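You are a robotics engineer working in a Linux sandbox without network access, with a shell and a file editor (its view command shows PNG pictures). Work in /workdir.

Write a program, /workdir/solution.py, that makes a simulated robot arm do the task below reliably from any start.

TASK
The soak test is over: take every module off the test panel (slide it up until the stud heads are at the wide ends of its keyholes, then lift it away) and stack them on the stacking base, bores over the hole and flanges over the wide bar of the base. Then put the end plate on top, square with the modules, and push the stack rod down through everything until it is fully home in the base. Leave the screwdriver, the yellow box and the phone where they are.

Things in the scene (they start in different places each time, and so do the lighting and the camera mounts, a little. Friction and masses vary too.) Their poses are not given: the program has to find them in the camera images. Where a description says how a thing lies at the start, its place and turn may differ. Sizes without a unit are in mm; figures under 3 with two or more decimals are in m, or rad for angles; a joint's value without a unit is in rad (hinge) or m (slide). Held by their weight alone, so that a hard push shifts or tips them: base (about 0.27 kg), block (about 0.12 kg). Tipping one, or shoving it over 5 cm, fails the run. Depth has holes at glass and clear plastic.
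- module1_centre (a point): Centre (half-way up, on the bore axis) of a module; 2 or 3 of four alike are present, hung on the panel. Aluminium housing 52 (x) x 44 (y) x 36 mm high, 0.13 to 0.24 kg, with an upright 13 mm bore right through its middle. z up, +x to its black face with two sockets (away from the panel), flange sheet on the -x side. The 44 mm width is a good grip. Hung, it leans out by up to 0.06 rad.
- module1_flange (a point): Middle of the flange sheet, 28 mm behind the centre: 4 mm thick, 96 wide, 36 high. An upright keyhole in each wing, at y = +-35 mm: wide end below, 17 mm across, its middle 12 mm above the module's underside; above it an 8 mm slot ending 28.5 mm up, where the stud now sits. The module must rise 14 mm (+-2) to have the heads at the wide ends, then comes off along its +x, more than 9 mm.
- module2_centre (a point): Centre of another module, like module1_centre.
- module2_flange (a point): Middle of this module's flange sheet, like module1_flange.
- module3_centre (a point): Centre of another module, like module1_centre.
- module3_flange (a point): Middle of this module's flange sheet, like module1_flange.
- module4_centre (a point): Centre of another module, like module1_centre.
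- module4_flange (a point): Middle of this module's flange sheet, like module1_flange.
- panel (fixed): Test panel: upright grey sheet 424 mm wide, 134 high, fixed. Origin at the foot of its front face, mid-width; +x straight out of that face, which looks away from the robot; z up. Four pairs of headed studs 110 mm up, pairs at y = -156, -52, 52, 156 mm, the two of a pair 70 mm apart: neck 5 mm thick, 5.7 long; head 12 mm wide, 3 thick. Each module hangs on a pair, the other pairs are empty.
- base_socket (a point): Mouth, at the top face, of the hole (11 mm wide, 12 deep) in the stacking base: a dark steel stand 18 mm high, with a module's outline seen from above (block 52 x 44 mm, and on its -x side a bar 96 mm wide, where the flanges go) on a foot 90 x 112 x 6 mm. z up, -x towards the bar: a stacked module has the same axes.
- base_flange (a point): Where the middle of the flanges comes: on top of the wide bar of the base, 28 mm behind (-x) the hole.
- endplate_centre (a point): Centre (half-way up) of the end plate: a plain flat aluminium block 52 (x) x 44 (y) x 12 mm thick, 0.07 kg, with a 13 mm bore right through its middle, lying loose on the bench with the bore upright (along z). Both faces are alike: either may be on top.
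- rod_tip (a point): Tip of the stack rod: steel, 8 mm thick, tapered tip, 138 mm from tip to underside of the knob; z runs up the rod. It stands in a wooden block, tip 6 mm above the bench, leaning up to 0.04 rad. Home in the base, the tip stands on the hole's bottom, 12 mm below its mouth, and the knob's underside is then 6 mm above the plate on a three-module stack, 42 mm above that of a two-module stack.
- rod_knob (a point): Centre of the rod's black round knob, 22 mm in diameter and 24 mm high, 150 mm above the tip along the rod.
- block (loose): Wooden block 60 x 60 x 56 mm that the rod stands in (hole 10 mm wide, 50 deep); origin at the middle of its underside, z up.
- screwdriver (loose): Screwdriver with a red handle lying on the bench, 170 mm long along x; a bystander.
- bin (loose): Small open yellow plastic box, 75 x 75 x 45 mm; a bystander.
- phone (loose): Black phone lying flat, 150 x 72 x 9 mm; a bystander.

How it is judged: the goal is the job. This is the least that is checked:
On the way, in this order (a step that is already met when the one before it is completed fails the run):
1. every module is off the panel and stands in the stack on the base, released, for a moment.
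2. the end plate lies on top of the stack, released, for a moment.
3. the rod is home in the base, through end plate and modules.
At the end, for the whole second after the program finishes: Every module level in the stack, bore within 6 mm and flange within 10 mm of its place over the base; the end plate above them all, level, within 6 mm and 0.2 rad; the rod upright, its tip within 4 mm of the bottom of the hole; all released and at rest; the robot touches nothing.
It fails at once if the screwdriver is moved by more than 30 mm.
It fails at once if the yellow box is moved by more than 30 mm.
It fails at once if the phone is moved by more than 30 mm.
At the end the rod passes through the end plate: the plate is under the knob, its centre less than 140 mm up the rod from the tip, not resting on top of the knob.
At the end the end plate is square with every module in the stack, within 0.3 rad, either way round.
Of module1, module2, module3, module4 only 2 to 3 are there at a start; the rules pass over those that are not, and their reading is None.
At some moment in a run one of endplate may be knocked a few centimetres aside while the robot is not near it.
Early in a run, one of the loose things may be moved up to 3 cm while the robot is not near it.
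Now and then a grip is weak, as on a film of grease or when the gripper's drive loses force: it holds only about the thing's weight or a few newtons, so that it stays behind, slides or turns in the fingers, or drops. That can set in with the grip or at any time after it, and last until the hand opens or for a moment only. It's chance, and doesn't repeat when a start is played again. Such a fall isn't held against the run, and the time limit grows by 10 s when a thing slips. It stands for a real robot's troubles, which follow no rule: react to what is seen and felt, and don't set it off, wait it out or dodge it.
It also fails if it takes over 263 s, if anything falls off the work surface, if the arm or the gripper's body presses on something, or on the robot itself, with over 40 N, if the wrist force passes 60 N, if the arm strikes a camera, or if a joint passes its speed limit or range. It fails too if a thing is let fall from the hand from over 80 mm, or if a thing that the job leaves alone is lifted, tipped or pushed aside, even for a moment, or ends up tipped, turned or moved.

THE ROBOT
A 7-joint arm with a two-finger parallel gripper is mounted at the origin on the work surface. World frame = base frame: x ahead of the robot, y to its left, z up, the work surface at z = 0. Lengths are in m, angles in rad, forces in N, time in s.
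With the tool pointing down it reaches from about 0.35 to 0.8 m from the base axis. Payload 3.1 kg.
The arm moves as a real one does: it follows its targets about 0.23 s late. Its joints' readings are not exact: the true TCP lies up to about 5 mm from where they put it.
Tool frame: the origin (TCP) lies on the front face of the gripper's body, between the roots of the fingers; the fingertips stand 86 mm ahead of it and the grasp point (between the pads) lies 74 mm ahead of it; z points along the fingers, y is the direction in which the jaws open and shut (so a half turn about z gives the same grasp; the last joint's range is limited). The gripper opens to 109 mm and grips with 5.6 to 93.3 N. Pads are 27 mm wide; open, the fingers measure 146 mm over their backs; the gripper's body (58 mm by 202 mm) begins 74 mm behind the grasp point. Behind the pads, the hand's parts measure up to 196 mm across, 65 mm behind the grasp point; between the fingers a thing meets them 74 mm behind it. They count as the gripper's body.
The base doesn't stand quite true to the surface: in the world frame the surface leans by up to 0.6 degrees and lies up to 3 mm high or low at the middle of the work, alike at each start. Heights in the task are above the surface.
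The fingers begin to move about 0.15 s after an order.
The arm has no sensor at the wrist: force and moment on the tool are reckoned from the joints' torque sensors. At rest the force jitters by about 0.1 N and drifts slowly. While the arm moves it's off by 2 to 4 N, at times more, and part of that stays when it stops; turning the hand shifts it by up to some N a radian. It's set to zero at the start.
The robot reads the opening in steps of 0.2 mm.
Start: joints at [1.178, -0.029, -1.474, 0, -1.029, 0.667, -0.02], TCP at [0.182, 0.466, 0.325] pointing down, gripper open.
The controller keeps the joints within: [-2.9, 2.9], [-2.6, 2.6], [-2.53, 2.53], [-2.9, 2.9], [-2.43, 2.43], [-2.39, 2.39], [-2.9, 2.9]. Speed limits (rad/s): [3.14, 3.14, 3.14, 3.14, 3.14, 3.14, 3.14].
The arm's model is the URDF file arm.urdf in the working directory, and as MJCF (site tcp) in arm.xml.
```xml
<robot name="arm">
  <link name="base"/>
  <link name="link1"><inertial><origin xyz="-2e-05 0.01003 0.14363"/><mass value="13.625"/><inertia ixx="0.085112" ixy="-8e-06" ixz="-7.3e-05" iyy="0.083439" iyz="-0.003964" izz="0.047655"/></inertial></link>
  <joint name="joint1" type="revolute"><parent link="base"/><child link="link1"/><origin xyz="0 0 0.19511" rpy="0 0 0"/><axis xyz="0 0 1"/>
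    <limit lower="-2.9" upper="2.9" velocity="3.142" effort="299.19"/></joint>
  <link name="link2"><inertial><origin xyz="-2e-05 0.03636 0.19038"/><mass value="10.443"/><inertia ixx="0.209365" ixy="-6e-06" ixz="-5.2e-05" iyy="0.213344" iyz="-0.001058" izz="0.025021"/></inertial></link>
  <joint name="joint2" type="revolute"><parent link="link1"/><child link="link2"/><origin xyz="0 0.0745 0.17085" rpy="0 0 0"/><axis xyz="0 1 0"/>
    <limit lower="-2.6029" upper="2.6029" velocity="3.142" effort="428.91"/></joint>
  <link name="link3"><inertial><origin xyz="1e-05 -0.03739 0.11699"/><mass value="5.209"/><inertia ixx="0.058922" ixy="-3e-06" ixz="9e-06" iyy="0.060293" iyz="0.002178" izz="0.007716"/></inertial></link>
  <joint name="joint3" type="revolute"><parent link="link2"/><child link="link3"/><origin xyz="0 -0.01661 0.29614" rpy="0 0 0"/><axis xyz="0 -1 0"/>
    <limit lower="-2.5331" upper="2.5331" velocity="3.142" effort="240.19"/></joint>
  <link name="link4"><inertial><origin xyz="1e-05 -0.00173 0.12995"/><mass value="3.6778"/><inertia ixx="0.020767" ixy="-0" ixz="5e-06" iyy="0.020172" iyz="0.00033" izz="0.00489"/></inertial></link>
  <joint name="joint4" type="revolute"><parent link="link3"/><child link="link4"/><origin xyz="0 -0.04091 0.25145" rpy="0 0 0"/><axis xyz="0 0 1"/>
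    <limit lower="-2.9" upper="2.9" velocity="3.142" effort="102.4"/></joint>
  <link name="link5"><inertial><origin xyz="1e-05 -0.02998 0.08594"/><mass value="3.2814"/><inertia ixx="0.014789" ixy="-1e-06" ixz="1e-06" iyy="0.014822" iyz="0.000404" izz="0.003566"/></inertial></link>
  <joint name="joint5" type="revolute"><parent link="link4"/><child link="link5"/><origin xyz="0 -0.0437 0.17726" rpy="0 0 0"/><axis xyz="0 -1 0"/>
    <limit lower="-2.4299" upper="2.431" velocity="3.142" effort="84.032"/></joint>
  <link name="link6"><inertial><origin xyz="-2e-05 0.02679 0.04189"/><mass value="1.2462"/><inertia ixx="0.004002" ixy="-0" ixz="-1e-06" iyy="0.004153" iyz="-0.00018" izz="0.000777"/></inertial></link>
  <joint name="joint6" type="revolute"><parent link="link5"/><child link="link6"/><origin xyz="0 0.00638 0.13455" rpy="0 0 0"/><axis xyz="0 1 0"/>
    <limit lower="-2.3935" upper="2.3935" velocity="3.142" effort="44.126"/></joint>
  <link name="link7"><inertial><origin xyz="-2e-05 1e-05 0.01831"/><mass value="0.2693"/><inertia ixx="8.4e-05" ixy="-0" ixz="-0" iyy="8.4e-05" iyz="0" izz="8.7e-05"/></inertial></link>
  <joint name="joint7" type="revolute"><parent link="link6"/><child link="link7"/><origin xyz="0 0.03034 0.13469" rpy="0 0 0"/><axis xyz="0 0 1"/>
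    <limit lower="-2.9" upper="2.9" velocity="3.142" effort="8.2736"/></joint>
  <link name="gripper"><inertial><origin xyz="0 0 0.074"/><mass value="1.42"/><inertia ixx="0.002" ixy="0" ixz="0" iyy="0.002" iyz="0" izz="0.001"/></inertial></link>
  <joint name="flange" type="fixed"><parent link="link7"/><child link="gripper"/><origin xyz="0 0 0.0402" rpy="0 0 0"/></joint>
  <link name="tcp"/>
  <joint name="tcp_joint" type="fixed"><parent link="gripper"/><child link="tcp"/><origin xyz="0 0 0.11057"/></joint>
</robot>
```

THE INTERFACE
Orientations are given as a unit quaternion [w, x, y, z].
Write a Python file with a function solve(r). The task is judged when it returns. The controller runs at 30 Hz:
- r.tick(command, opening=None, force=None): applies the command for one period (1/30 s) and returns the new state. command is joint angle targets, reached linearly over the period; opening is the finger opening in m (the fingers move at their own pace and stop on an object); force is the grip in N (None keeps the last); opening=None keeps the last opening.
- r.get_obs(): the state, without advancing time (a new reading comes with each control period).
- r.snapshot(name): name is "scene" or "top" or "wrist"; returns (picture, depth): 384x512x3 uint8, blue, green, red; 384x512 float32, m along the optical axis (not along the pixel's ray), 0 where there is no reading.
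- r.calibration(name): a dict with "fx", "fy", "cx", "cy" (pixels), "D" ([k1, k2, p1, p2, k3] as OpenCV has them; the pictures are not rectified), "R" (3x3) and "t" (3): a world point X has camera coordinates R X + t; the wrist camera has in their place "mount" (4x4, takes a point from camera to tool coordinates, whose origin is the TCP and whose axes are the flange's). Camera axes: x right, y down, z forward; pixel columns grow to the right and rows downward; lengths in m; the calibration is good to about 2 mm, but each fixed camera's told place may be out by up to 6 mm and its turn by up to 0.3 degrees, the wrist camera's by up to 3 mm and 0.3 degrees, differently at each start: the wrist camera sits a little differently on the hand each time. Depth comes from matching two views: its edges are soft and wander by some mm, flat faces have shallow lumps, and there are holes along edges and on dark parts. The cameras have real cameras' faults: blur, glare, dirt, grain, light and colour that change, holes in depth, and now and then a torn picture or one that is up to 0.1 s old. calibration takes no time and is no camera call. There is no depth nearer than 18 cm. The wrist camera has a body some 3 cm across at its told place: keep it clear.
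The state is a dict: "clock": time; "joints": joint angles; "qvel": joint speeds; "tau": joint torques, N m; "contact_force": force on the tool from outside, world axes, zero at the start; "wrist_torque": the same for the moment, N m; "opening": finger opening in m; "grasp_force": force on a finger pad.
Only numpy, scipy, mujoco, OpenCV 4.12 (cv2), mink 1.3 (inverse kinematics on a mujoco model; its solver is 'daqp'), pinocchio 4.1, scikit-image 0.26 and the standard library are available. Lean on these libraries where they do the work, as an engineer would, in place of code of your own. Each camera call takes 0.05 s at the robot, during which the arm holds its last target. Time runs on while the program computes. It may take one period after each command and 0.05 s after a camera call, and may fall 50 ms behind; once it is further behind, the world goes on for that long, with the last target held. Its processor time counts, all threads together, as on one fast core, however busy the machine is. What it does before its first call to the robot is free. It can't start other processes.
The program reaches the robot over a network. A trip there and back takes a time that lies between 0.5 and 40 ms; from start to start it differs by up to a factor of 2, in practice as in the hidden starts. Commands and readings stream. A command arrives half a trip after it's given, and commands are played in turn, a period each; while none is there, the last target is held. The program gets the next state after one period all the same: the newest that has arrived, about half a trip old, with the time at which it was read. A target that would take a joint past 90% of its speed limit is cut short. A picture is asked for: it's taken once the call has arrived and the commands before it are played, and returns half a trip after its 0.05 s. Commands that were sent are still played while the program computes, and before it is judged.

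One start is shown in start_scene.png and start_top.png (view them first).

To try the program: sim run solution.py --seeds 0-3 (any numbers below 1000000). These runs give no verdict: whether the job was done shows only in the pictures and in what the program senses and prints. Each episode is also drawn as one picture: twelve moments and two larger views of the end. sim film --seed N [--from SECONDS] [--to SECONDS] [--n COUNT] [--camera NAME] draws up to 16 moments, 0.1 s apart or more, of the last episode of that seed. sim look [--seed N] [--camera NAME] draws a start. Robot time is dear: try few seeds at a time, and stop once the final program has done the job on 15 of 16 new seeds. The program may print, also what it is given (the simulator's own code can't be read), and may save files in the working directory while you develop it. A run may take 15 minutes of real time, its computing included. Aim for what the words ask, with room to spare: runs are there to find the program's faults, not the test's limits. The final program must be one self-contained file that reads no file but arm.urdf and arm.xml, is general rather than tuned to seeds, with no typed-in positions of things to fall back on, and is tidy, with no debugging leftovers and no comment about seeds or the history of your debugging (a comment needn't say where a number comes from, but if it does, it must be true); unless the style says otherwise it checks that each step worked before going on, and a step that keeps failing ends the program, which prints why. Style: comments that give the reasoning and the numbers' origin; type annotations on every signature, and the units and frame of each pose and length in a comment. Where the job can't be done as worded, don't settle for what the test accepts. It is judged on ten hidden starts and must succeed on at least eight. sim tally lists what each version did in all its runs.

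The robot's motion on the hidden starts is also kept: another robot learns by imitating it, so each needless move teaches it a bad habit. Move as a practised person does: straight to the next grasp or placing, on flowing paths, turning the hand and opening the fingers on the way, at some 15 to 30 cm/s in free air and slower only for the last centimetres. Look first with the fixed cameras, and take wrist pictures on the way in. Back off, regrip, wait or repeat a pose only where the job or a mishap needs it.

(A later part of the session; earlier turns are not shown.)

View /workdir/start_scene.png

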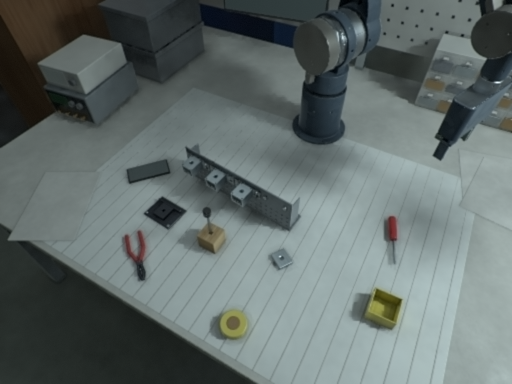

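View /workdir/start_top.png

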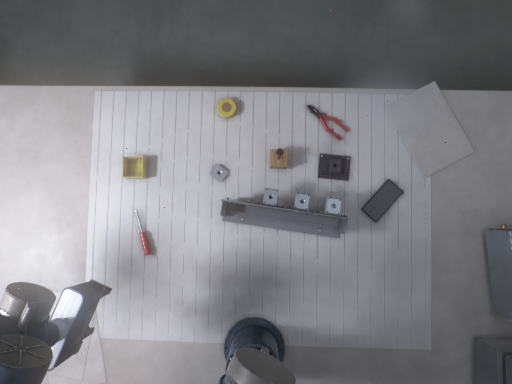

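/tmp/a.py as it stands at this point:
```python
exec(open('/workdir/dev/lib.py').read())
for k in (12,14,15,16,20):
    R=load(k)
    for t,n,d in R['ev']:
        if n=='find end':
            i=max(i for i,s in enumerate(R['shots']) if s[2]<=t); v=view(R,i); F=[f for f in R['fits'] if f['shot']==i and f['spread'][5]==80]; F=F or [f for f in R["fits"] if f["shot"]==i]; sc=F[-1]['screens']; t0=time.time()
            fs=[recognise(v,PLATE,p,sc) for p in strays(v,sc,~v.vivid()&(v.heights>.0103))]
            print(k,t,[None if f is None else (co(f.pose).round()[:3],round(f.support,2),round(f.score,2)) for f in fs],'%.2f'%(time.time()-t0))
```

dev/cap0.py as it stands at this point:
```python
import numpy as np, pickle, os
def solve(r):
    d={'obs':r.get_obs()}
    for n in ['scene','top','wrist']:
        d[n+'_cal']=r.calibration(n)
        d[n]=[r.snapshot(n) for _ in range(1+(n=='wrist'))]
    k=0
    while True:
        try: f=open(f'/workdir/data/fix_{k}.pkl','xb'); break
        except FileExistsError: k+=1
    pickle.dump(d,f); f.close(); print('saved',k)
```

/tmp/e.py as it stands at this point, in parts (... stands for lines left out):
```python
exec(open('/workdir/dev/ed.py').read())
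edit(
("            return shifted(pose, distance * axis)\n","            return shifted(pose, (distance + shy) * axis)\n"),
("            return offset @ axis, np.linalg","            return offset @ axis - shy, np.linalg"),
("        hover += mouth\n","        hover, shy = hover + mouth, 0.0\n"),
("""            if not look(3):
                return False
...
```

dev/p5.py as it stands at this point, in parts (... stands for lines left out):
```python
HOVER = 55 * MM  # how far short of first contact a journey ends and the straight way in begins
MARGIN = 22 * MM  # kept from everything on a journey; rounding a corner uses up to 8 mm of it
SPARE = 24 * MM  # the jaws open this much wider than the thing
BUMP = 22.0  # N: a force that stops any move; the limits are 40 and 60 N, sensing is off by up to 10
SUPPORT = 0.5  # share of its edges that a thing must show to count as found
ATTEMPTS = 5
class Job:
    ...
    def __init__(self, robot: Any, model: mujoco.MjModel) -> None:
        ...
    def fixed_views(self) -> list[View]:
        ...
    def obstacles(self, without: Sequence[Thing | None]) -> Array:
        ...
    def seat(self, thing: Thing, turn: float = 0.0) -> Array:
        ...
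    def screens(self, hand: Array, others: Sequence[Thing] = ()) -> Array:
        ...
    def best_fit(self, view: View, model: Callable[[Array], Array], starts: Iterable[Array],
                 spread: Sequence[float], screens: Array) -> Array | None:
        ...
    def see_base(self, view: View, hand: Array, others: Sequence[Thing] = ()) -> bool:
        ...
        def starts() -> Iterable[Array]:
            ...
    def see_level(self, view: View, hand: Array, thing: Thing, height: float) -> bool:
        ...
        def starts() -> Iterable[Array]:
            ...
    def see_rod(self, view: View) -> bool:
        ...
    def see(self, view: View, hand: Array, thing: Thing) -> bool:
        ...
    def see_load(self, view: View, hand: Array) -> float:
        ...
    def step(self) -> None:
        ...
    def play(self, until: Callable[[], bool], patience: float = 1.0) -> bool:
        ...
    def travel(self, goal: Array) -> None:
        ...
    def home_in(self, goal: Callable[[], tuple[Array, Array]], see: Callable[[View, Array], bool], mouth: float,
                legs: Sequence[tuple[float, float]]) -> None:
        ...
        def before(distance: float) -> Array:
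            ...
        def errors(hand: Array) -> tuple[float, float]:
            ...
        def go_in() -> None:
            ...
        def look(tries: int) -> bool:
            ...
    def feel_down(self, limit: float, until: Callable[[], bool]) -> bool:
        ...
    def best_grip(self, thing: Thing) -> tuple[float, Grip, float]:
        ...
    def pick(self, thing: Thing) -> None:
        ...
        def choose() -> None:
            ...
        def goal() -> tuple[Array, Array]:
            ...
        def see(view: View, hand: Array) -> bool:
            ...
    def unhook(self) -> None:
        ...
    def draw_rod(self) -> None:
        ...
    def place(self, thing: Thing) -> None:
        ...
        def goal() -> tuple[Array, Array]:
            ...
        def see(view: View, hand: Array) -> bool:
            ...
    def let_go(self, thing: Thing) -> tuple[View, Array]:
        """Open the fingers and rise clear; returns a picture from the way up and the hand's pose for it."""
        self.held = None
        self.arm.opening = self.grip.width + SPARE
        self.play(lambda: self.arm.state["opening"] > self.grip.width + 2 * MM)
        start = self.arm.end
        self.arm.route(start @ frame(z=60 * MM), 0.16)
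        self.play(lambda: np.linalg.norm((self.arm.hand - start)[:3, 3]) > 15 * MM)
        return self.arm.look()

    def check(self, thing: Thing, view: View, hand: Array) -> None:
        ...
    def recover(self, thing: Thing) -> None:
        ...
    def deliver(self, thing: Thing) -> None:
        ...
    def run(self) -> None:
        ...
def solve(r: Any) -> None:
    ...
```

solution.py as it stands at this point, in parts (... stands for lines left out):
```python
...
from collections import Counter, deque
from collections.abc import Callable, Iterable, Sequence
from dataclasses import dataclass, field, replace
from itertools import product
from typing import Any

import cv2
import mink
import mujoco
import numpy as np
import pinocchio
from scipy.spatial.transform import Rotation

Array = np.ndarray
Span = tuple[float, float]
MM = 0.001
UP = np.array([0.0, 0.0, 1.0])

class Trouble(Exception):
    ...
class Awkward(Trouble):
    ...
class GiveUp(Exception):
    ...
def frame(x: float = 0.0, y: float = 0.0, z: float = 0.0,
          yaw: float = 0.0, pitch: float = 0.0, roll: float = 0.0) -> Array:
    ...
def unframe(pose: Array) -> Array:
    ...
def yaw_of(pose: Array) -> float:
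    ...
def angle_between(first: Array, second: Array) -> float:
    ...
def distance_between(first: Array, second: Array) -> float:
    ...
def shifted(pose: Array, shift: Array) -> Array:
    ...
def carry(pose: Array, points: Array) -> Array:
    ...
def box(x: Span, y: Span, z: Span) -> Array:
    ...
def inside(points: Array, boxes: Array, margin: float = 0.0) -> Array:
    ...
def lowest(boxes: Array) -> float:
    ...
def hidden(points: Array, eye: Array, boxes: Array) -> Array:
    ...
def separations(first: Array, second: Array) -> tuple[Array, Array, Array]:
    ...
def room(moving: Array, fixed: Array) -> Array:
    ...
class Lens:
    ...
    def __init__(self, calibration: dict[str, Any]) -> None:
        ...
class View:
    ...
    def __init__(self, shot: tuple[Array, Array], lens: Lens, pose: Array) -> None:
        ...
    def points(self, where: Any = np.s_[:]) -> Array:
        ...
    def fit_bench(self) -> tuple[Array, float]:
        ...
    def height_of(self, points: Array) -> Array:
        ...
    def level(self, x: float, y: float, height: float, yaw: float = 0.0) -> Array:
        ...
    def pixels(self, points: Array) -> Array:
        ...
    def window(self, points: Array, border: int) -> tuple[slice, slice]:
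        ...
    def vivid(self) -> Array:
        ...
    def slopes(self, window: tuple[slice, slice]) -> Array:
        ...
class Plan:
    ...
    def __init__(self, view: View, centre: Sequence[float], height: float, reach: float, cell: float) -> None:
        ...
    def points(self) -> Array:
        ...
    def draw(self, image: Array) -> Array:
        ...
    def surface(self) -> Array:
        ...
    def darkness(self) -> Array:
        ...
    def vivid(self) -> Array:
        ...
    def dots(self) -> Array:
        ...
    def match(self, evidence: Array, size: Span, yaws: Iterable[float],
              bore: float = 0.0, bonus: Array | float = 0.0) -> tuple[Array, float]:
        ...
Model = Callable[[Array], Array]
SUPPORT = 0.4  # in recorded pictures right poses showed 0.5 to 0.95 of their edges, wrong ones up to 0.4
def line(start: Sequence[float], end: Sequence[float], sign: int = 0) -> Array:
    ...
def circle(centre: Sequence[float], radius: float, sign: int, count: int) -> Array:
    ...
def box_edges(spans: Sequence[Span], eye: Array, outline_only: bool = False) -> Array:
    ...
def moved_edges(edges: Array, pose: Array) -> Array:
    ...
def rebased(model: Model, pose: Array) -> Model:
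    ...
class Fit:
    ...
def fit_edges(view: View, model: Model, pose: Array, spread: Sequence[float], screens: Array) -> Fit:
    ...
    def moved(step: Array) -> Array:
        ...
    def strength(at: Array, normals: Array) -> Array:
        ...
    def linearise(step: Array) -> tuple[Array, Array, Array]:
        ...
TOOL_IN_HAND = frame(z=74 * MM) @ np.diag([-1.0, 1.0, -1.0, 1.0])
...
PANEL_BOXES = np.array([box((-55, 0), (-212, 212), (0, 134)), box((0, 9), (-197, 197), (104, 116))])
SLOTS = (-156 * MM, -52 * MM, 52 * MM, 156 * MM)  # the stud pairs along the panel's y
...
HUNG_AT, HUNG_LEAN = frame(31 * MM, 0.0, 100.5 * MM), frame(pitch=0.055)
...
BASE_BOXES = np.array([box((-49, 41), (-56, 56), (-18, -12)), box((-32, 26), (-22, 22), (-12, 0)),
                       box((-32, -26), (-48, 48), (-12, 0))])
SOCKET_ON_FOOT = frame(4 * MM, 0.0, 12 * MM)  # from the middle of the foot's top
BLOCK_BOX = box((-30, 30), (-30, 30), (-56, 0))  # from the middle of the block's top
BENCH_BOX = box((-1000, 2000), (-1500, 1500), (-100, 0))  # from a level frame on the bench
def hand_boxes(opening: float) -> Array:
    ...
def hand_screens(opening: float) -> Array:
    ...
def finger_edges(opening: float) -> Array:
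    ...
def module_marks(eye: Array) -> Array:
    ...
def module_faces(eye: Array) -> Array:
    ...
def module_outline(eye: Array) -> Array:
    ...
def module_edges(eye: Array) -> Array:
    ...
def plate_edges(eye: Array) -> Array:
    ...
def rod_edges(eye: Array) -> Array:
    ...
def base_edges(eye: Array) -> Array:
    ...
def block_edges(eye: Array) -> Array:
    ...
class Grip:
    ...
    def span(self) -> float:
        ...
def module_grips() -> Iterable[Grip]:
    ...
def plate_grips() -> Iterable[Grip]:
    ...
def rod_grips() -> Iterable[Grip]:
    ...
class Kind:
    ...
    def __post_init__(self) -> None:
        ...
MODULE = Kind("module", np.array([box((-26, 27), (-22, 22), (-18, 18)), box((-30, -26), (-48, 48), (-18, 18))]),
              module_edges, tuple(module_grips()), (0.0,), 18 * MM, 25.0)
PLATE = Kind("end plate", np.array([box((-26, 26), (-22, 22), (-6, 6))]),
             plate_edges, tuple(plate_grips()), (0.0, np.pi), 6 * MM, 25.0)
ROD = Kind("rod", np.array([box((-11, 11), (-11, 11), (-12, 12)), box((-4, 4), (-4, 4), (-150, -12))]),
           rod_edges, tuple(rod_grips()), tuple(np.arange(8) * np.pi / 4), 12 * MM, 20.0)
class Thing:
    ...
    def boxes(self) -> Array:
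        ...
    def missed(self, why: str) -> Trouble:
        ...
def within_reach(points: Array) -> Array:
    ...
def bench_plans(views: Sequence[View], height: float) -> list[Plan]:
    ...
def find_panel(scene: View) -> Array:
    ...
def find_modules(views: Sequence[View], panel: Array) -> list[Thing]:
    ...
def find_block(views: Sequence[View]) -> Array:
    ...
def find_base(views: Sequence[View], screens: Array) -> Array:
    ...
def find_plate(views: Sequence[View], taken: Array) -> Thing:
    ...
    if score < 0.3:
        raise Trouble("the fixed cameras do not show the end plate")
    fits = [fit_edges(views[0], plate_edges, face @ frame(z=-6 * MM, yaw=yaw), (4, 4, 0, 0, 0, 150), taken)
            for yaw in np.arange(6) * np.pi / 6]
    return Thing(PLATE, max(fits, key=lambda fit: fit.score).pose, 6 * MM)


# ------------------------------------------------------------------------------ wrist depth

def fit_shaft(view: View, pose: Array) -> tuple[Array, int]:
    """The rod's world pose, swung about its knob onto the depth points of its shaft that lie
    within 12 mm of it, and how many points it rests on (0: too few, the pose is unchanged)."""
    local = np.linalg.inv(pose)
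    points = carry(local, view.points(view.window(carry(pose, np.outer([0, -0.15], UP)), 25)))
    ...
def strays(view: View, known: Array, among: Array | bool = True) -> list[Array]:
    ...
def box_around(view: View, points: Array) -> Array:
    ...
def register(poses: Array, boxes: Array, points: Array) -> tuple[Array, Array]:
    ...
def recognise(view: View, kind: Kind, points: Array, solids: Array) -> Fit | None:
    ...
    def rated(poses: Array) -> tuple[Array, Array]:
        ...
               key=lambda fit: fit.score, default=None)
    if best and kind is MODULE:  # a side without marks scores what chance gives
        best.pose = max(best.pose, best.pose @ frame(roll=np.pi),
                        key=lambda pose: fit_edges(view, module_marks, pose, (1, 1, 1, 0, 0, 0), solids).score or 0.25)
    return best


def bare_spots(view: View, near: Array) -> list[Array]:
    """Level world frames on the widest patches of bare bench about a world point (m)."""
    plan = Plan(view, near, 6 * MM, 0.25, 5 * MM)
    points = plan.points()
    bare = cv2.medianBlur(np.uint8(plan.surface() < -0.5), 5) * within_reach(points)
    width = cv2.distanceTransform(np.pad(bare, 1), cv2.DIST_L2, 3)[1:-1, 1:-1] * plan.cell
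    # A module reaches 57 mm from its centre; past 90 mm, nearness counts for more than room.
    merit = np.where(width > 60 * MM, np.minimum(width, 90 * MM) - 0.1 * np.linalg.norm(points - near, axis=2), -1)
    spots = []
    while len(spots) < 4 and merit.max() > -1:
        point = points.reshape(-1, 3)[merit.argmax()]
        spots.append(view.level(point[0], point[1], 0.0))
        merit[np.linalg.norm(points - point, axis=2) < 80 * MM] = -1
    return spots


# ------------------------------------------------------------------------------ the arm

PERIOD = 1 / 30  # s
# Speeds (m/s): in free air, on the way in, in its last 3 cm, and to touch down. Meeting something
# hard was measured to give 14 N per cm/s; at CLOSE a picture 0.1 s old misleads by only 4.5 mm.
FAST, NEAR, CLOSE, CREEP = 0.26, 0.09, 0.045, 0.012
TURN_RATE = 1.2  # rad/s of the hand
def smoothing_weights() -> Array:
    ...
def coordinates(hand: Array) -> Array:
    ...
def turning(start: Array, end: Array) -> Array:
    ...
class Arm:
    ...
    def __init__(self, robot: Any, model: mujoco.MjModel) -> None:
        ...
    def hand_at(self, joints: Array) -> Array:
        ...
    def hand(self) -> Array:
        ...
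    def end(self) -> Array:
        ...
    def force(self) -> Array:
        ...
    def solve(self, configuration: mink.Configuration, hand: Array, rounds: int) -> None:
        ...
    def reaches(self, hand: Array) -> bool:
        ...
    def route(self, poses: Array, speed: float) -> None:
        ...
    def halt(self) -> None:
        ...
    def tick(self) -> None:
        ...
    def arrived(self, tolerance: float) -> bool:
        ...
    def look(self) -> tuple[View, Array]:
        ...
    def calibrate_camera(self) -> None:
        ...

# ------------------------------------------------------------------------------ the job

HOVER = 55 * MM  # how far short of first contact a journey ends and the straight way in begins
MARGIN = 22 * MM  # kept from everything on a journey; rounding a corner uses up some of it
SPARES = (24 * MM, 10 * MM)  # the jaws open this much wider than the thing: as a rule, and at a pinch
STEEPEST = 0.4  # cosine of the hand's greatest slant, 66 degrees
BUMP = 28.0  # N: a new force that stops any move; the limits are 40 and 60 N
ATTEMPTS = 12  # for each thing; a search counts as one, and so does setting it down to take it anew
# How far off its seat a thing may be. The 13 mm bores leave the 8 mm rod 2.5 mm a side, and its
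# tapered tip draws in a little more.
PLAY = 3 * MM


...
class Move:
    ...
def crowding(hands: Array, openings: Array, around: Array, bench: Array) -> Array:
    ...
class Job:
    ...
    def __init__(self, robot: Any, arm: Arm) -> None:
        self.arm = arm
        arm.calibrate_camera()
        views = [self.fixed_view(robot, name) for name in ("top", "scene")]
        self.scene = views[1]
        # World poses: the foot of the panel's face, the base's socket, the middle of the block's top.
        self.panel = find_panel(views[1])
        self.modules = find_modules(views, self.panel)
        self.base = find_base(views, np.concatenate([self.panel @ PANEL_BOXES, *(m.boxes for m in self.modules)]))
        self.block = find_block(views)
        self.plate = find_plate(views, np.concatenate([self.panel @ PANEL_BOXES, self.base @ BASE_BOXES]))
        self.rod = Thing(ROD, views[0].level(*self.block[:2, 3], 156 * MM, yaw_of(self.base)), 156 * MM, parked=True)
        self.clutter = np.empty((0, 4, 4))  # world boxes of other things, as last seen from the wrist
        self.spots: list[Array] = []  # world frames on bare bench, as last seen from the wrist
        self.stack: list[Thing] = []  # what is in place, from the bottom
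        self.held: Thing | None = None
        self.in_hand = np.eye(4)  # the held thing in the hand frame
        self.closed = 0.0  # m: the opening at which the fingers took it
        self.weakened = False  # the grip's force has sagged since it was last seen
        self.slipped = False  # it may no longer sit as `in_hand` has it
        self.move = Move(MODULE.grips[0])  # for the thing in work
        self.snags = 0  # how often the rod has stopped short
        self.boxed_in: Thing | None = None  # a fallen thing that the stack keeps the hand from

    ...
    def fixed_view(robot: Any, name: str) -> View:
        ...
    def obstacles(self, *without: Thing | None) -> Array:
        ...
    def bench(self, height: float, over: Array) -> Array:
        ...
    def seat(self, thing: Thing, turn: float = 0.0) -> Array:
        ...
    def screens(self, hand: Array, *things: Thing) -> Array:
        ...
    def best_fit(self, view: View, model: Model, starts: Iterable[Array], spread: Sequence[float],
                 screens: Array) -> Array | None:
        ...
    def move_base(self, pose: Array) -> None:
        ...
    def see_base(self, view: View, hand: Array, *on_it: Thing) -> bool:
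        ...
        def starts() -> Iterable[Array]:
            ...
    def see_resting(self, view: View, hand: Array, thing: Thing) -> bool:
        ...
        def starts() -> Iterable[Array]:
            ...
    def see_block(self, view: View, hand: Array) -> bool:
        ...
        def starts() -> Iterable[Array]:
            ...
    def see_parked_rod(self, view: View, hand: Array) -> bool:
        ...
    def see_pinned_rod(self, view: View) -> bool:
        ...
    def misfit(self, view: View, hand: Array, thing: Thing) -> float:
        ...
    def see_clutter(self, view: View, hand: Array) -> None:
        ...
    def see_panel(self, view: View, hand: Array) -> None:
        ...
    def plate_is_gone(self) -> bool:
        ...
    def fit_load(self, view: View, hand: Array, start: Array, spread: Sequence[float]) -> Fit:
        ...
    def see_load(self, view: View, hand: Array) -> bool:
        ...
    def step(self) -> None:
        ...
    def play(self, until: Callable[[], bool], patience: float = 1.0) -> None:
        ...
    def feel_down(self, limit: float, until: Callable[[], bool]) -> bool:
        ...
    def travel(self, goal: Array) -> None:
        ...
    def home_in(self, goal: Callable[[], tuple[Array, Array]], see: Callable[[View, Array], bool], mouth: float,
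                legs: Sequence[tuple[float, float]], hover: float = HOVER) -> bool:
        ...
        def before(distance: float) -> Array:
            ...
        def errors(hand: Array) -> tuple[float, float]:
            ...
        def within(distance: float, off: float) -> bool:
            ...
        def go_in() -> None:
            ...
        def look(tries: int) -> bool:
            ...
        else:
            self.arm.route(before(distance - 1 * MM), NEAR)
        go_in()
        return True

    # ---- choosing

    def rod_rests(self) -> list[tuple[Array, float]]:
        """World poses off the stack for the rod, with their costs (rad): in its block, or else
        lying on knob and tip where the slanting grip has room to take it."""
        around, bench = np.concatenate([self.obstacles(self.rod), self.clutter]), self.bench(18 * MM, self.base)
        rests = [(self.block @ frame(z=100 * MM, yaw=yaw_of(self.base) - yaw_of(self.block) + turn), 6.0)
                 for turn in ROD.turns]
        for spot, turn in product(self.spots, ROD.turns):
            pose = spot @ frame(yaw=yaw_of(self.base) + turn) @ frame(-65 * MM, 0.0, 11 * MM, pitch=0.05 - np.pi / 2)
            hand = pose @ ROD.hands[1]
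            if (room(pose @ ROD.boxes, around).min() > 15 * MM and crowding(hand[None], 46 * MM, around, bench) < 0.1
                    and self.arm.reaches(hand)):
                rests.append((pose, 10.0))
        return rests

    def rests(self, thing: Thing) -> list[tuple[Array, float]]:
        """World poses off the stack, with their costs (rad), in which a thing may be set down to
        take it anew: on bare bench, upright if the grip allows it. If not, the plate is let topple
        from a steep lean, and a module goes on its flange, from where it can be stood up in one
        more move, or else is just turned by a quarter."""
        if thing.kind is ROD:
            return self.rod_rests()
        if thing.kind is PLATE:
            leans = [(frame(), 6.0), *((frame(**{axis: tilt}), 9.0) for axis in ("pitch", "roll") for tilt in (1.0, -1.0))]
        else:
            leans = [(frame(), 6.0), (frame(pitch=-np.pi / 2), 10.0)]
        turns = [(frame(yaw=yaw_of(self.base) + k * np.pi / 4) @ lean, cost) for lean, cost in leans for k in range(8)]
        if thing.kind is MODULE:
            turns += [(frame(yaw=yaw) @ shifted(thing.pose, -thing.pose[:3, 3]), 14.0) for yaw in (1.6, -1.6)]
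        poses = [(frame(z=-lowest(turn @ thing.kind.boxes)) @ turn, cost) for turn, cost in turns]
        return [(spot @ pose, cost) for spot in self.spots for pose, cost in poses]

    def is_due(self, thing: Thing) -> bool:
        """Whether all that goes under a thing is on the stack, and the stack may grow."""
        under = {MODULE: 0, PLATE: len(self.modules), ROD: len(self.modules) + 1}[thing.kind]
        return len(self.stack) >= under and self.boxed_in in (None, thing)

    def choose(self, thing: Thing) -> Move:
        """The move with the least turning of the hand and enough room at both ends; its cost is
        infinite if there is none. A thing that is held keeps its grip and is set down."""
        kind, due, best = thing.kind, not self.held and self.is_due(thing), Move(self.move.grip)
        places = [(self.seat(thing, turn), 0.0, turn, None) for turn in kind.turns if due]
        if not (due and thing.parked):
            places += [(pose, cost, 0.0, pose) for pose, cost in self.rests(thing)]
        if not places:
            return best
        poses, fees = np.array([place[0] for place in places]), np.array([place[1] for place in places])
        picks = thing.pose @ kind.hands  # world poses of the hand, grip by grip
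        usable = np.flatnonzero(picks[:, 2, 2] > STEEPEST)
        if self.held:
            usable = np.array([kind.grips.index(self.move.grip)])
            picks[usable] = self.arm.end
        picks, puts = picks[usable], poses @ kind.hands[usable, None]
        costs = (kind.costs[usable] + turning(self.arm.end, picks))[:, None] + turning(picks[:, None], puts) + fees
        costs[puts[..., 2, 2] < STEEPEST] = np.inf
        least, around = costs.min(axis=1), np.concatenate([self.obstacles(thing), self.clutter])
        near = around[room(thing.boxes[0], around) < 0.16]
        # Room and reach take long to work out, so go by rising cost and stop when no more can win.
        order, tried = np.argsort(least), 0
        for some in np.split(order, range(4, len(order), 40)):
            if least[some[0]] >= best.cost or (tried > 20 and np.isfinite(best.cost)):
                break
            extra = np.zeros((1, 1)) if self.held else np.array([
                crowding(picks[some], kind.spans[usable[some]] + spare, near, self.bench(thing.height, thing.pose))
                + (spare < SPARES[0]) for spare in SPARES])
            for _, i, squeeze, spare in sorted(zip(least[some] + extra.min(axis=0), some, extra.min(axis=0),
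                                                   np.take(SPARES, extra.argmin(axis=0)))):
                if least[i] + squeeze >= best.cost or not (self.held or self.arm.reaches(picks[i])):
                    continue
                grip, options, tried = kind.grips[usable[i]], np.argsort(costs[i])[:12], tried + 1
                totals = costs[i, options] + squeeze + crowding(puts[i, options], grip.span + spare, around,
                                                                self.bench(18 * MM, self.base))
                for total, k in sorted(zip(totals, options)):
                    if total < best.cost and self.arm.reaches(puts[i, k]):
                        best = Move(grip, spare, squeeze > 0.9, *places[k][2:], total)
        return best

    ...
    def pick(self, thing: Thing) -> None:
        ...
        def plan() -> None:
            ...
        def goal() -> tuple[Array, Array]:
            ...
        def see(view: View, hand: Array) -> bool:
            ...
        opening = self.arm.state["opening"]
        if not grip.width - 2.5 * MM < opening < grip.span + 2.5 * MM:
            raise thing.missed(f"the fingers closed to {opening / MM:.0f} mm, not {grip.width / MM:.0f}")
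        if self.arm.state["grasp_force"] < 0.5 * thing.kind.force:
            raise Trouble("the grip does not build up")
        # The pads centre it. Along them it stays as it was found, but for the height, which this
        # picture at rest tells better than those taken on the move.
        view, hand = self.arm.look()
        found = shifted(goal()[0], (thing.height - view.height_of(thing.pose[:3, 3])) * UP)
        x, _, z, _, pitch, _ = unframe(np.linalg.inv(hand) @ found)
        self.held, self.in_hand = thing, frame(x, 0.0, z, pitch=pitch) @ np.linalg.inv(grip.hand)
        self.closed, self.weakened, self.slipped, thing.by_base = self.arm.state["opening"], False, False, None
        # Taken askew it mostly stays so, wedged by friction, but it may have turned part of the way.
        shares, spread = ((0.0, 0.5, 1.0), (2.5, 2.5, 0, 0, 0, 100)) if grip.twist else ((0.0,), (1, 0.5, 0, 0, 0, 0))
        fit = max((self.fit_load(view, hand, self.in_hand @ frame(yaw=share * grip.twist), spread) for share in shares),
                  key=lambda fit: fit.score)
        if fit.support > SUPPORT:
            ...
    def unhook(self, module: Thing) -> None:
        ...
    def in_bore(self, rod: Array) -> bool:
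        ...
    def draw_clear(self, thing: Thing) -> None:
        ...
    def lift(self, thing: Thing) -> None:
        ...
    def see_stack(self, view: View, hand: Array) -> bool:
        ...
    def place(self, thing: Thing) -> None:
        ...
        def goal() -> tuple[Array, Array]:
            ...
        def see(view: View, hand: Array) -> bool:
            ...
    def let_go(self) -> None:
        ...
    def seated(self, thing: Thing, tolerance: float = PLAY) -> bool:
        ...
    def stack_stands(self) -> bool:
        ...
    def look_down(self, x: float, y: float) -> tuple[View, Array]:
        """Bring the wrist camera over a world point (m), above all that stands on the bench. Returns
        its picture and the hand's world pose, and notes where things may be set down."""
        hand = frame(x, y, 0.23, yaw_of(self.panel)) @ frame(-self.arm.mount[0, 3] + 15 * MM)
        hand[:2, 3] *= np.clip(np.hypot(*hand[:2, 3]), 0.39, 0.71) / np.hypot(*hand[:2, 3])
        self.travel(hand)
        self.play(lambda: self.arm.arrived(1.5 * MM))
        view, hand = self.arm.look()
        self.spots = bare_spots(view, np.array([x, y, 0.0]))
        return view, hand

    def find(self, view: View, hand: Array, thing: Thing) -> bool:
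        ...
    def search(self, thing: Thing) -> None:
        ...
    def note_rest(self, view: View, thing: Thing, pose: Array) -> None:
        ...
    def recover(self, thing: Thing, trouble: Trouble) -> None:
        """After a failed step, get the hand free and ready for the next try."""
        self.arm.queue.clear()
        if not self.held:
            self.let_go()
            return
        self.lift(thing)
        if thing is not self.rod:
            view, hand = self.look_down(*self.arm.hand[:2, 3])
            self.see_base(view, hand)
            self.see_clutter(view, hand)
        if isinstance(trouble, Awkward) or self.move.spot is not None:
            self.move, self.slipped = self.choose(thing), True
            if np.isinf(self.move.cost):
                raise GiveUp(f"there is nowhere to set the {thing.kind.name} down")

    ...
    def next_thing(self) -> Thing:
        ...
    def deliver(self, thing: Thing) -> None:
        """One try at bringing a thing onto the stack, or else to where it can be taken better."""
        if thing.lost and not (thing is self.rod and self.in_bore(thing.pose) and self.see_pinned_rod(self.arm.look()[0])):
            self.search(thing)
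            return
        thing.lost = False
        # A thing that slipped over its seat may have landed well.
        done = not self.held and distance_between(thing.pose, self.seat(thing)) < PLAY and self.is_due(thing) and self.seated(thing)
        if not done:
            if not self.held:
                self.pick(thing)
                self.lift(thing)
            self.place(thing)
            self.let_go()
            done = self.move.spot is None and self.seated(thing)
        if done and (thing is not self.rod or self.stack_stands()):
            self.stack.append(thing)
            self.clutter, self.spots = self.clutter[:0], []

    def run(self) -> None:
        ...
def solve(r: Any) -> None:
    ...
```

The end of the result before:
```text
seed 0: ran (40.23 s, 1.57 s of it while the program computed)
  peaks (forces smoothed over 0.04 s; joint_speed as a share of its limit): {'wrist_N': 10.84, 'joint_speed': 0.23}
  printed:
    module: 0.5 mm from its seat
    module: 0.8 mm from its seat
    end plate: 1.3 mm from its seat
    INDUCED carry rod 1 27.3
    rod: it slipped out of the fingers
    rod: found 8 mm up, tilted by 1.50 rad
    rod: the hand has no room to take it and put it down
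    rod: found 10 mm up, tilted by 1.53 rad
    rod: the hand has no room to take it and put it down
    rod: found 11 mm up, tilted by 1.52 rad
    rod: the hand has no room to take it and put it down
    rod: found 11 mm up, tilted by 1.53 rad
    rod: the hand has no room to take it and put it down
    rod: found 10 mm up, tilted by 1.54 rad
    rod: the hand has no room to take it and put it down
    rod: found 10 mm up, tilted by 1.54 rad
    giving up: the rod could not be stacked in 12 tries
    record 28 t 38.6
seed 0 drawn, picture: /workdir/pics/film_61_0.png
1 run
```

```bash
cd /workdir && cat > dev/t20.py <<'EOF'
exec(open('/workdir/dev/lib.py').read())
class Fake:
    def __init__(s,d): s.d=d
    def get_obs(s): return s.d['obs']
    def calibration(s,n): return s.d[n+'_cal']
    def snapshot(s,n): return s.d[n][0]
model=mujoco.MjModel.from_xml_path('arm.xml')
def restore(k,seed,name='find end',nth=0):
    R=load(k); r=Fake(pickle.load(open(f'data/fix_{seed}.pkl','rb'))); arm=Arm(r,model); j=Job(r,arm)
    t,_,d=[e for e in R['ev'] if e[1]==name][nth]
    j.base,j.panel,j.block,j.clutter=d['base'],d['panel'],d['block'],d['clutter']
    for th,(p,pk) in zip((*j.modules,j.plate,j.rod),d['things']): th.pose,th.parked=p,pk
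    q=[s for _,_,s in R['ticks'] if s['clock']<=t][-1]['joints']; arm.target.update(q); arm.recent[:]=coordinates(d['hand']); arm.state=dict(arm.state,joints=q)
    i=max(i for i,s in enumerate(R['shots']) if s[2]<=t); v=view(R,i); j.spots=bare_spots(v,d['hand'][:3,3]*[1,1,0])
    return R,j,v
if __name__=='__main__' and len(sys.argv)==1:
    R,j,v=restore(28,0); j.stack=[*j.modules,j.plate]; j.rod.height=.01
    print(co(np.linalg.inv(j.panel)@j.rod.pose),[co(np.linalg.inv(j.panel)@s)[:2] for s in j.spots])
    t=time.time(); rs=j.rod_rests(); print(len(rs),time.time()-t)
    around=np.concatenate([j.obstacles(j.rod),j.clutter]); 
    print([co(np.linalg.inv(j.panel)@b)[:3] for b in j.clutter])
    P=j.rod.pose@ROD.hands
    print(crowding(P,ROD.spans+.024,around,j.bench(.01,j.rod.pose)),[j.arm.reaches(p) for p in P])
    print(j.choose(j.rod))
EOF
python3 dev/t20.py
```

```text
[   82.11    65.73     7.52  1628.03 -1498.26    -0.4 ] []
8 0.0002770423889160156
[array([ -67.17, -140.88,    2.85]), array([-65.65, 111.23,   2.59]), array([-114.67,  469.78,   11.44])]
[inf inf  0.  0. inf inf  0.  0. inf inf  0.  0.] [False, True, False, True, False, True, False, True, False, False, False, True]
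Move(grip=Grip(hand=array([[1., 0., 0., 0.],
       [0., 1., 0., 0.],
       [0., 0., 1., 0.],
       [0., 0., 0., 1.]]), width=0.044, cost=0.0, twist=0.0), spare=0.024, tight=False, turn=0.0, spot=None, cost=inf)
```

```bash
cd /workdir && cat > /tmp/b.py <<'EOF'
import sys; sys.argv=['x','y']
exec(open('/workdir/dev/t20.py').read())
ims=[]
for k in range(0,24,2):
    r=Fake(pickle.load(open(f'data/fix_{k}.pkl','rb')))
    vs=[Job.fixed_view(r,n) for n in('top','scene')]
    P=[Plan(v,(.55,0),6*MM,.4,5*MM) for v in vs]
    H=[p.draw(p.view.heights) for p in P]
    col=np.nan_to_num(P[0].draw(vs[0].colour)).astype(np.uint8)
    dark=np.min([p.darkness() for p in P],axis=0)>0
    high=cv2.medianBlur(np.nan_to_num(np.fmin(*H),nan=1).astype(np.float32),3)>6*MM
    viv=P[0].vivid()
    m=np.dstack([dark,viv,high]).astype(np.uint8)*255
    ims.append(cv2.resize(np.hstack([col,m]),None,fx=1.5,fy=1.5,interpolation=0))
tile(ims,3)
EOF
python3 /tmp/b.py
```

View /workdir/pics/v.png

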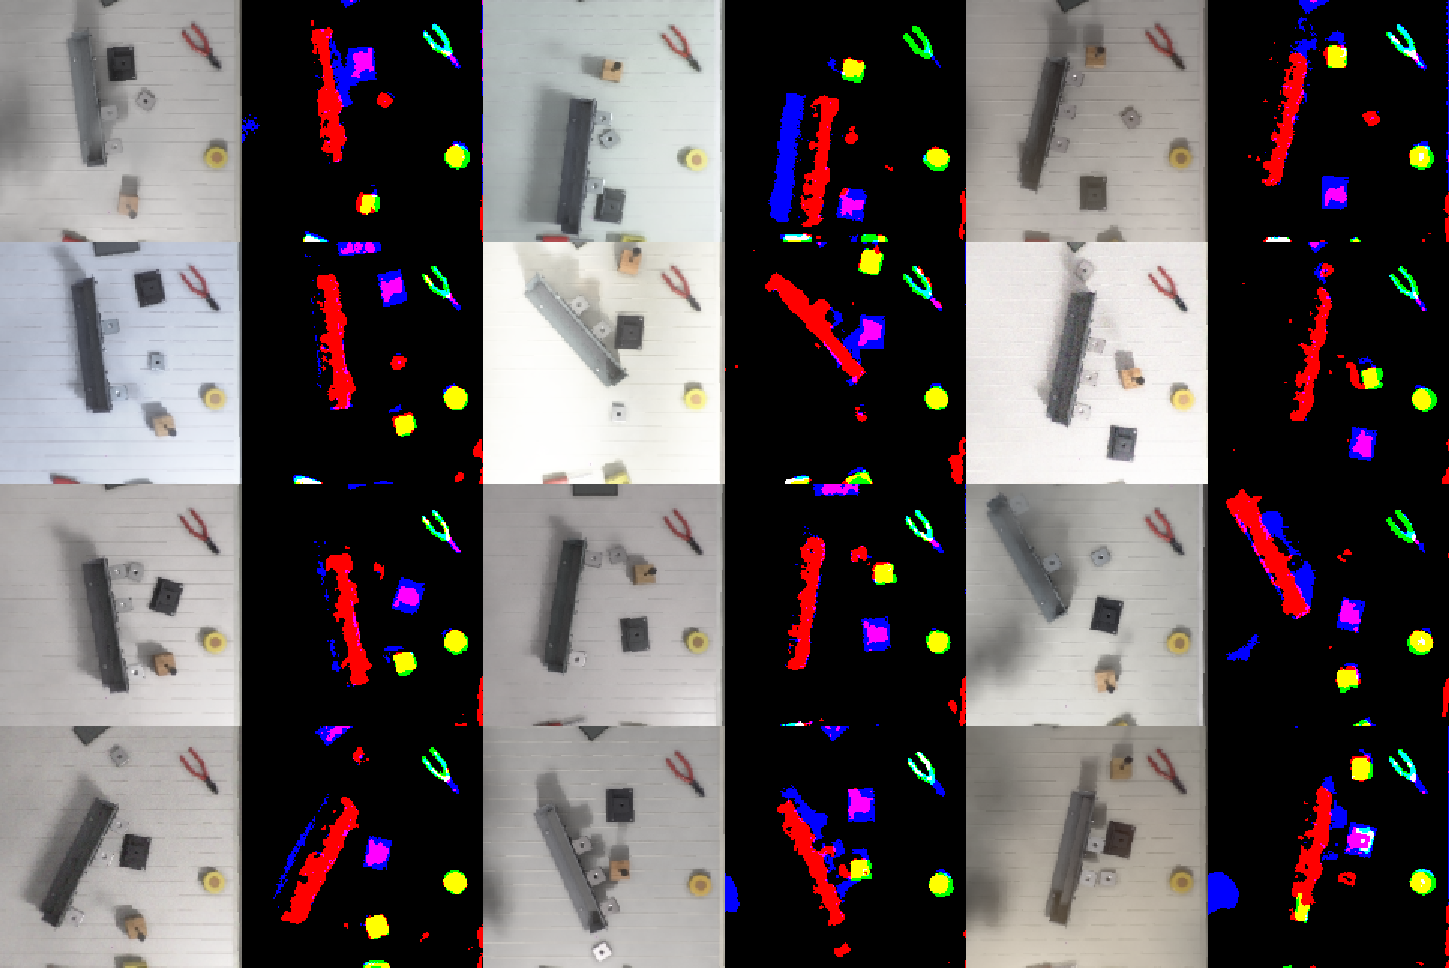

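```bash
cd /workdir && cp solution.py dev/v4.py && cat > /tmp/e.py <<'EOF'
exec(open('/workdir/dev/ed.py').read())
edit(
("def bare_spots(view","# ------------------------------------------------------------------------------ the arm",""),
("# ------------------------------------------------------------------------------ wrist depth",
'''def find_bystanders(views: Sequence[View], known: Array) -> Array:
    """World points (m) on all else that lies on the bench outside the `known` world boxes:
    what is raised or nearly black in both views, or brightly coloured from above."""
    plans = bench_plans(views, 6 * MM)
    raised = np.fmin(*(plan.draw(plan.view.heights) for plan in plans)) > 6 * MM
    taken = raised | (np.min([plan.darkness() for plan in plans], axis=0) > 0.9) | plans[0].vivid()
    points = plans[0].points()
    taken = cv2.morphologyEx(np.uint8(taken & ~inside(points, known, 30 * MM)), cv2.MORPH_OPEN, np.ones((4, 4)))
    return points[taken > 0]


# ------------------------------------------------------------------------------ wrist depth'''),
("from scipy.spatial.transform","from scipy.spatial import KDTree\nfrom scipy.spatial.transform"),
("        self.spots: list[Array] = []  # world frames on bare bench, as last seen from the wrist\n",
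 "        self.bystanders = KDTree(find_bystanders(views, self.obstacles()))\n"),
("            self.clutter, self.spots = self.clutter[:0], []","            self.clutter = self.clutter[:0]"),
("""        its picture and the hand's world pose, and notes where things may be set down.\"\"\"""","""        its picture and the hand's world pose.\"\"\""""),
("""        view, hand = self.arm.look()
        self.spots = bare_spots(view, np.array([x, y, 0.0]))
        return view, hand
""","        return self.arm.look()\n"),
("    def rod_rests(self)",'''    def bare_spots(self, thing: Thing) -> list[Array]:
        """Level world frames on the widest patches of bare bench about a thing."""
        ground = self.base @ frame(z=-18 * MM, yaw=-yaw_of(self.base))
        x, y, _ = carry(np.linalg.inv(ground), thing.pose[:3, 3])
        spots = np.array([ground @ frame(x + dx, y + dy) for dx, dy in product(np.linspace(-0.3, 0.3, 21), repeat=2)])
        points, around = spots[:, :3, 3], np.concatenate([self.obstacles(thing), self.clutter])
        # Bystanders get 50 mm more: they may have been moved, and a screwdriver's blade hardly shows.
        width = np.minimum(room(spots @ box((-1, 1), (-1, 1), (0, 140)), around).min(axis=1),
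                           self.bystanders.query(points)[0] - 50 * MM)
        # A module reaches 57 mm from its centre; past the hand's 101 mm and a margin, only nearness counts.
        merit = np.minimum(width, 130 * MM) - 0.2 * np.linalg.norm(points - thing.pose[:3, 3], axis=1)
        merit[(width < 65 * MM) | (np.abs(np.hypot(*points[:, :2].T) - 0.57) > 0.17) | (points[:, 0] < 0.15)] = -np.inf
        best = []
        while len(best) < 4 and np.isfinite(merit.max()):
            best.append(spots[merit.argmax()])
            merit[np.linalg.norm(points - best[-1][:3, 3], axis=1) < 80 * MM] = -np.inf
        return best

    def rod_rests(self)'''),
("product(self.spots, ROD.turns)","product(self.bare_spots(self.rod), ROD.turns)"),
("for spot in self.spots for pose","for spot in self.bare_spots(thing) for pose"),
("    def choose(self, thing","        poses, fees = np.array",'''    def choose(self, thing: Thing) -> Move:
        """The move with the least turning of the hand and enough room at both ends; its cost is
        infinite if there is none. A thing that is held keeps its grip and is set down."""
        best, due = Move(self.move.grip), not self.held and self.is_due(thing)
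        if due:
            best = self.weigh(thing, [(self.seat(thing, turn), 0.0, turn, None) for turn in thing.kind.turns], best)
        if best.cost > DETOUR and not (due and thing.parked) and (rests := self.rests(thing)):
            best = self.weigh(thing, [(pose, DETOUR + cost, 0.0, pose) for pose, cost in rests], best)
        return best

    def weigh(self, thing: Thing, places: Sequence[tuple[Array, float, float, Array | None]], best: Move) -> Move:
        """The cheapest of `best` and the moves to some places. Each is a world pose of the thing,
        its cost (rad), and the `turn` and `spot` of a move to it."""
        kind = thing.kind
'''),
("+ turn), 6.0)\n","+ turn), 0.0)\n"),
("rests.append((pose, 10.0))","rests.append((pose, 4.0))"),
("leans = [(frame(), 6.0), *((frame(**{axis: tilt}), 9.0)","leans = [(frame(), 0.0), *((frame(**{axis: tilt}), 3.0)"),
("leans = [(frame(), 6.0), (frame(pitch=-np.pi / 2), 10.0)]","leans = [(frame(), 0.0), (frame(pitch=-np.pi / 2), 4.0)]"),
("-thing.pose[:3, 3]), 14.0)","-thing.pose[:3, 3]), 8.0)"),
("BUMP = 28.0","DETOUR = 6.0  # what setting a thing down to take it anew costs, in rad of turning\nBUMP = 28.0"),
("""        if thing is not self.rod:
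            view, hand = self.look_down(*self.arm.hand[:2, 3])
            self.see_base(view, hand)
            self.see_clutter(view, hand)
""","""        if thing is not self.rod and not isinstance(trouble, Awkward):  # something is not as thought
            view, hand = self.look_down(*self.arm.hand[:2, 3])
            self.see_base(view, hand)
            self.see_clutter(view, hand)
"""),
)
EOF
python3 /tmp/e.py && sed -i 's/; j.spots=bare_spots(v,d\[.hand.\]\[:3,3\]\*\[1,1,0\])//; s/for s in j.spots/for s in j.bare_spots(j.rod)/' dev/t20.py && python3 dev/t20.py; cat > /tmp/b.py <<'EOF'
import sys; sys.argv=['x','y']
exec(open('/workdir/dev/t20.py').read())
ims=[]
for k in range(28):
    r=Fake(pickle.load(open(f'data/fix_{k}.pkl','rb'))); j=Job(r,Arm(r,model)); v=Job.fixed_view(r,'top')
    t=time.time(); find_bystanders([v,j.scene],j.obstacles()); tb=time.time()-t
    for m in (*j.modules,j.plate): m.pose=j.seat(m); m.parked=False; j.stack.append(m)
    im=v.colour.astype(np.uint8).copy()
    for p in v.pixels(j.bystanders.data)[::3]: cv2.circle(im,tuple(p.astype(int)),1,(255,0,0),-1)
    res=[]; j.rod.parked=False; j.rod.height=.011
    for d in (.03,.06,.09,.13):
      for sg in (1,-1):
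        b=(np.linalg.inv(j.panel)@j.base)[1,3]
        j.rod.pose=j.panel@frame(d,b-np.sign(b)*(.15+.075*sg*np.sign(b)*-1),0,yaw=-sg*np.pi/2)@frame(z=.011,pitch=.05-np.pi/2)
        j.rod.pose=shifted(j.rod.pose,UP*(j.base[2,3]-.007-j.rod.pose[2,3]))
        if room(j.rod.boxes,j.obstacles(j.rod)).min()<0: res.append('-'); continue
        t=time.time(); m=j.choose(j.rod); res.append('%.0f'%m.cost)
    for s in j.bare_spots(j.rod): cv2.circle(im,tuple(v.pixels(s[:3,3]).astype(int)),14,(0,0,255),1)
    print(k,res,'%.2f %.3f'%(time.time()-t,tb)); ims.append(im[40:300,90:420])
tile(ims[:20],5)
EOF
python3 /tmp/b.py
```

View /workdir/pics/v.png

```text
[   82.11    65.73     7.52  1628.03 -1498.26    -0.4 ] [array([138.62, 101.89]), array([158.96, 194.55]), array([231.28,  81.55]), array([85.28, 35.9 ])]
11 0.18965721130371094
[array([ -67.17, -140.88,    2.85]), array([-65.65, 111.23,   2.59]), array([-114.67,  469.78,   11.44])]
[inf inf  0.  0. inf inf  0.  0. inf inf  0.  0.] [False, True, False, True, False, True, False, True, False, False, False, True]
Move(grip=Grip(hand=array([[ 0.  ,  0.  ,  1.  ,  0.02],
       [-1.  ,  0.  ,  0.  ,  0.  ],
       [-0.  , -1.  ,  0.  ,  0.  ],
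       [ 0.  ,  0.  ,  0.  ,  1.  ]]), width=0.024, cost=3.0, twist=0.0), spare=np.float64(0.024), tight=np.False_, turn=0.0, spot=array([[ 0.01, -1.  , -0.08,  0.64],
       [ 0.03,  0.08, -1.  ,  0.04],
       [ 1.  ,  0.  ,  0.03,  0.01],
       [ 0.  ,  0.  ,  0.  ,  1.  ]]), cost=np.float64(13.116598727683488))
0 ['15', 'inf', '14', 'inf', '14', 'inf', '7', 'inf'] 0.22 0.107
1 ['inf', 'inf', 'inf', 'inf', 'inf', 'inf', 'inf', 'inf'] 0.27 0.123
2 ['inf', '15', 'inf', '14', 'inf', '14', 'inf', '4'] 0.05 0.118
3 ['14', 'inf', '14', '17', '14', '17', '6', '17'] 0.30 0.138
4 ['inf', '15', 'inf', '14', 'inf', '14', 'inf', '5'] 0.05 0.139
5 ['15', '15', 'inf', '15', 'inf', '15', 'inf', '8'] 0.20 0.123
6 ['15', '18', '14', '14', '14', '14', '7', 'inf'] 0.19 0.109
7 ['14', '18', '14', 'inf', '14', 'inf', 'inf', 'inf'] 0.31 0.109
8 ['inf', '17', 'inf', '16', 'inf', '17', '-', 'inf'] 0.43 0.121
9 ['15', 'inf', '14', 'inf', '15', 'inf', 'inf', '5'] 0.04 0.121
10 ['15', '18', '14', '17', '14', '17', '14', 'inf'] 0.13 0.120
11 ['inf', 'inf', 'inf', 'inf', 'inf', 'inf', 'inf', 'inf'] 0.34 0.118
12 ['15', '17', '15', '16', '15', '15', '-', '-'] 0.22 0.147
13 ['inf', '17', 'inf', '15', '-', '16', '-', '-'] 0.34 0.147
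14 ['15', 'inf', '15', 'inf', '15', 'inf', '14', 'inf'] 0.27 0.126
15 ['15', '15', '14', '14', '14', '15', '6', '-'] 0.27 0.117
16 ['inf', '15', 'inf', '15', '-', 'inf', '-', '15'] 0.28 0.131
17 ['15', '16', '8', '16', '15', '16', '-', 'inf'] 0.13 0.115
18 ['14', 'inf', '14', 'inf', '14', '-', '6', 'inf'] 0.18 0.130
19 ['-', '15', '-', '15', 'inf', '15', '-', '-'] 0.25 0.114
20 ['16', '18', 'inf', '16', '-', '-', '-', '-'] 0.26 0.141
21 ['inf', 'inf', 'inf', 'inf', '-', 'inf', 'inf', '15'] 0.23 0.138
22 ['14', '22', '14', '22', '14', 'inf', '6', 'inf'] 0.22 0.105
23 ['-', '15', '18', '15', '16', '15', '15', '5'] 0.07 0.124
24 ['14', 'inf', '14', 'inf', '14', 'inf', '6', '17'] 0.20 0.103
25 ['inf', '16', '19', '14', '-', '-', '-', '-'] 0.27 0.137
26 ['15', 'inf', '14', 'inf', '14', 'inf', '7', 'inf'] 0.23 0.138
27 ['15', '18', 'inf', '20', 'inf', 'inf', 'inf', '20'] 0.33 0.110
```

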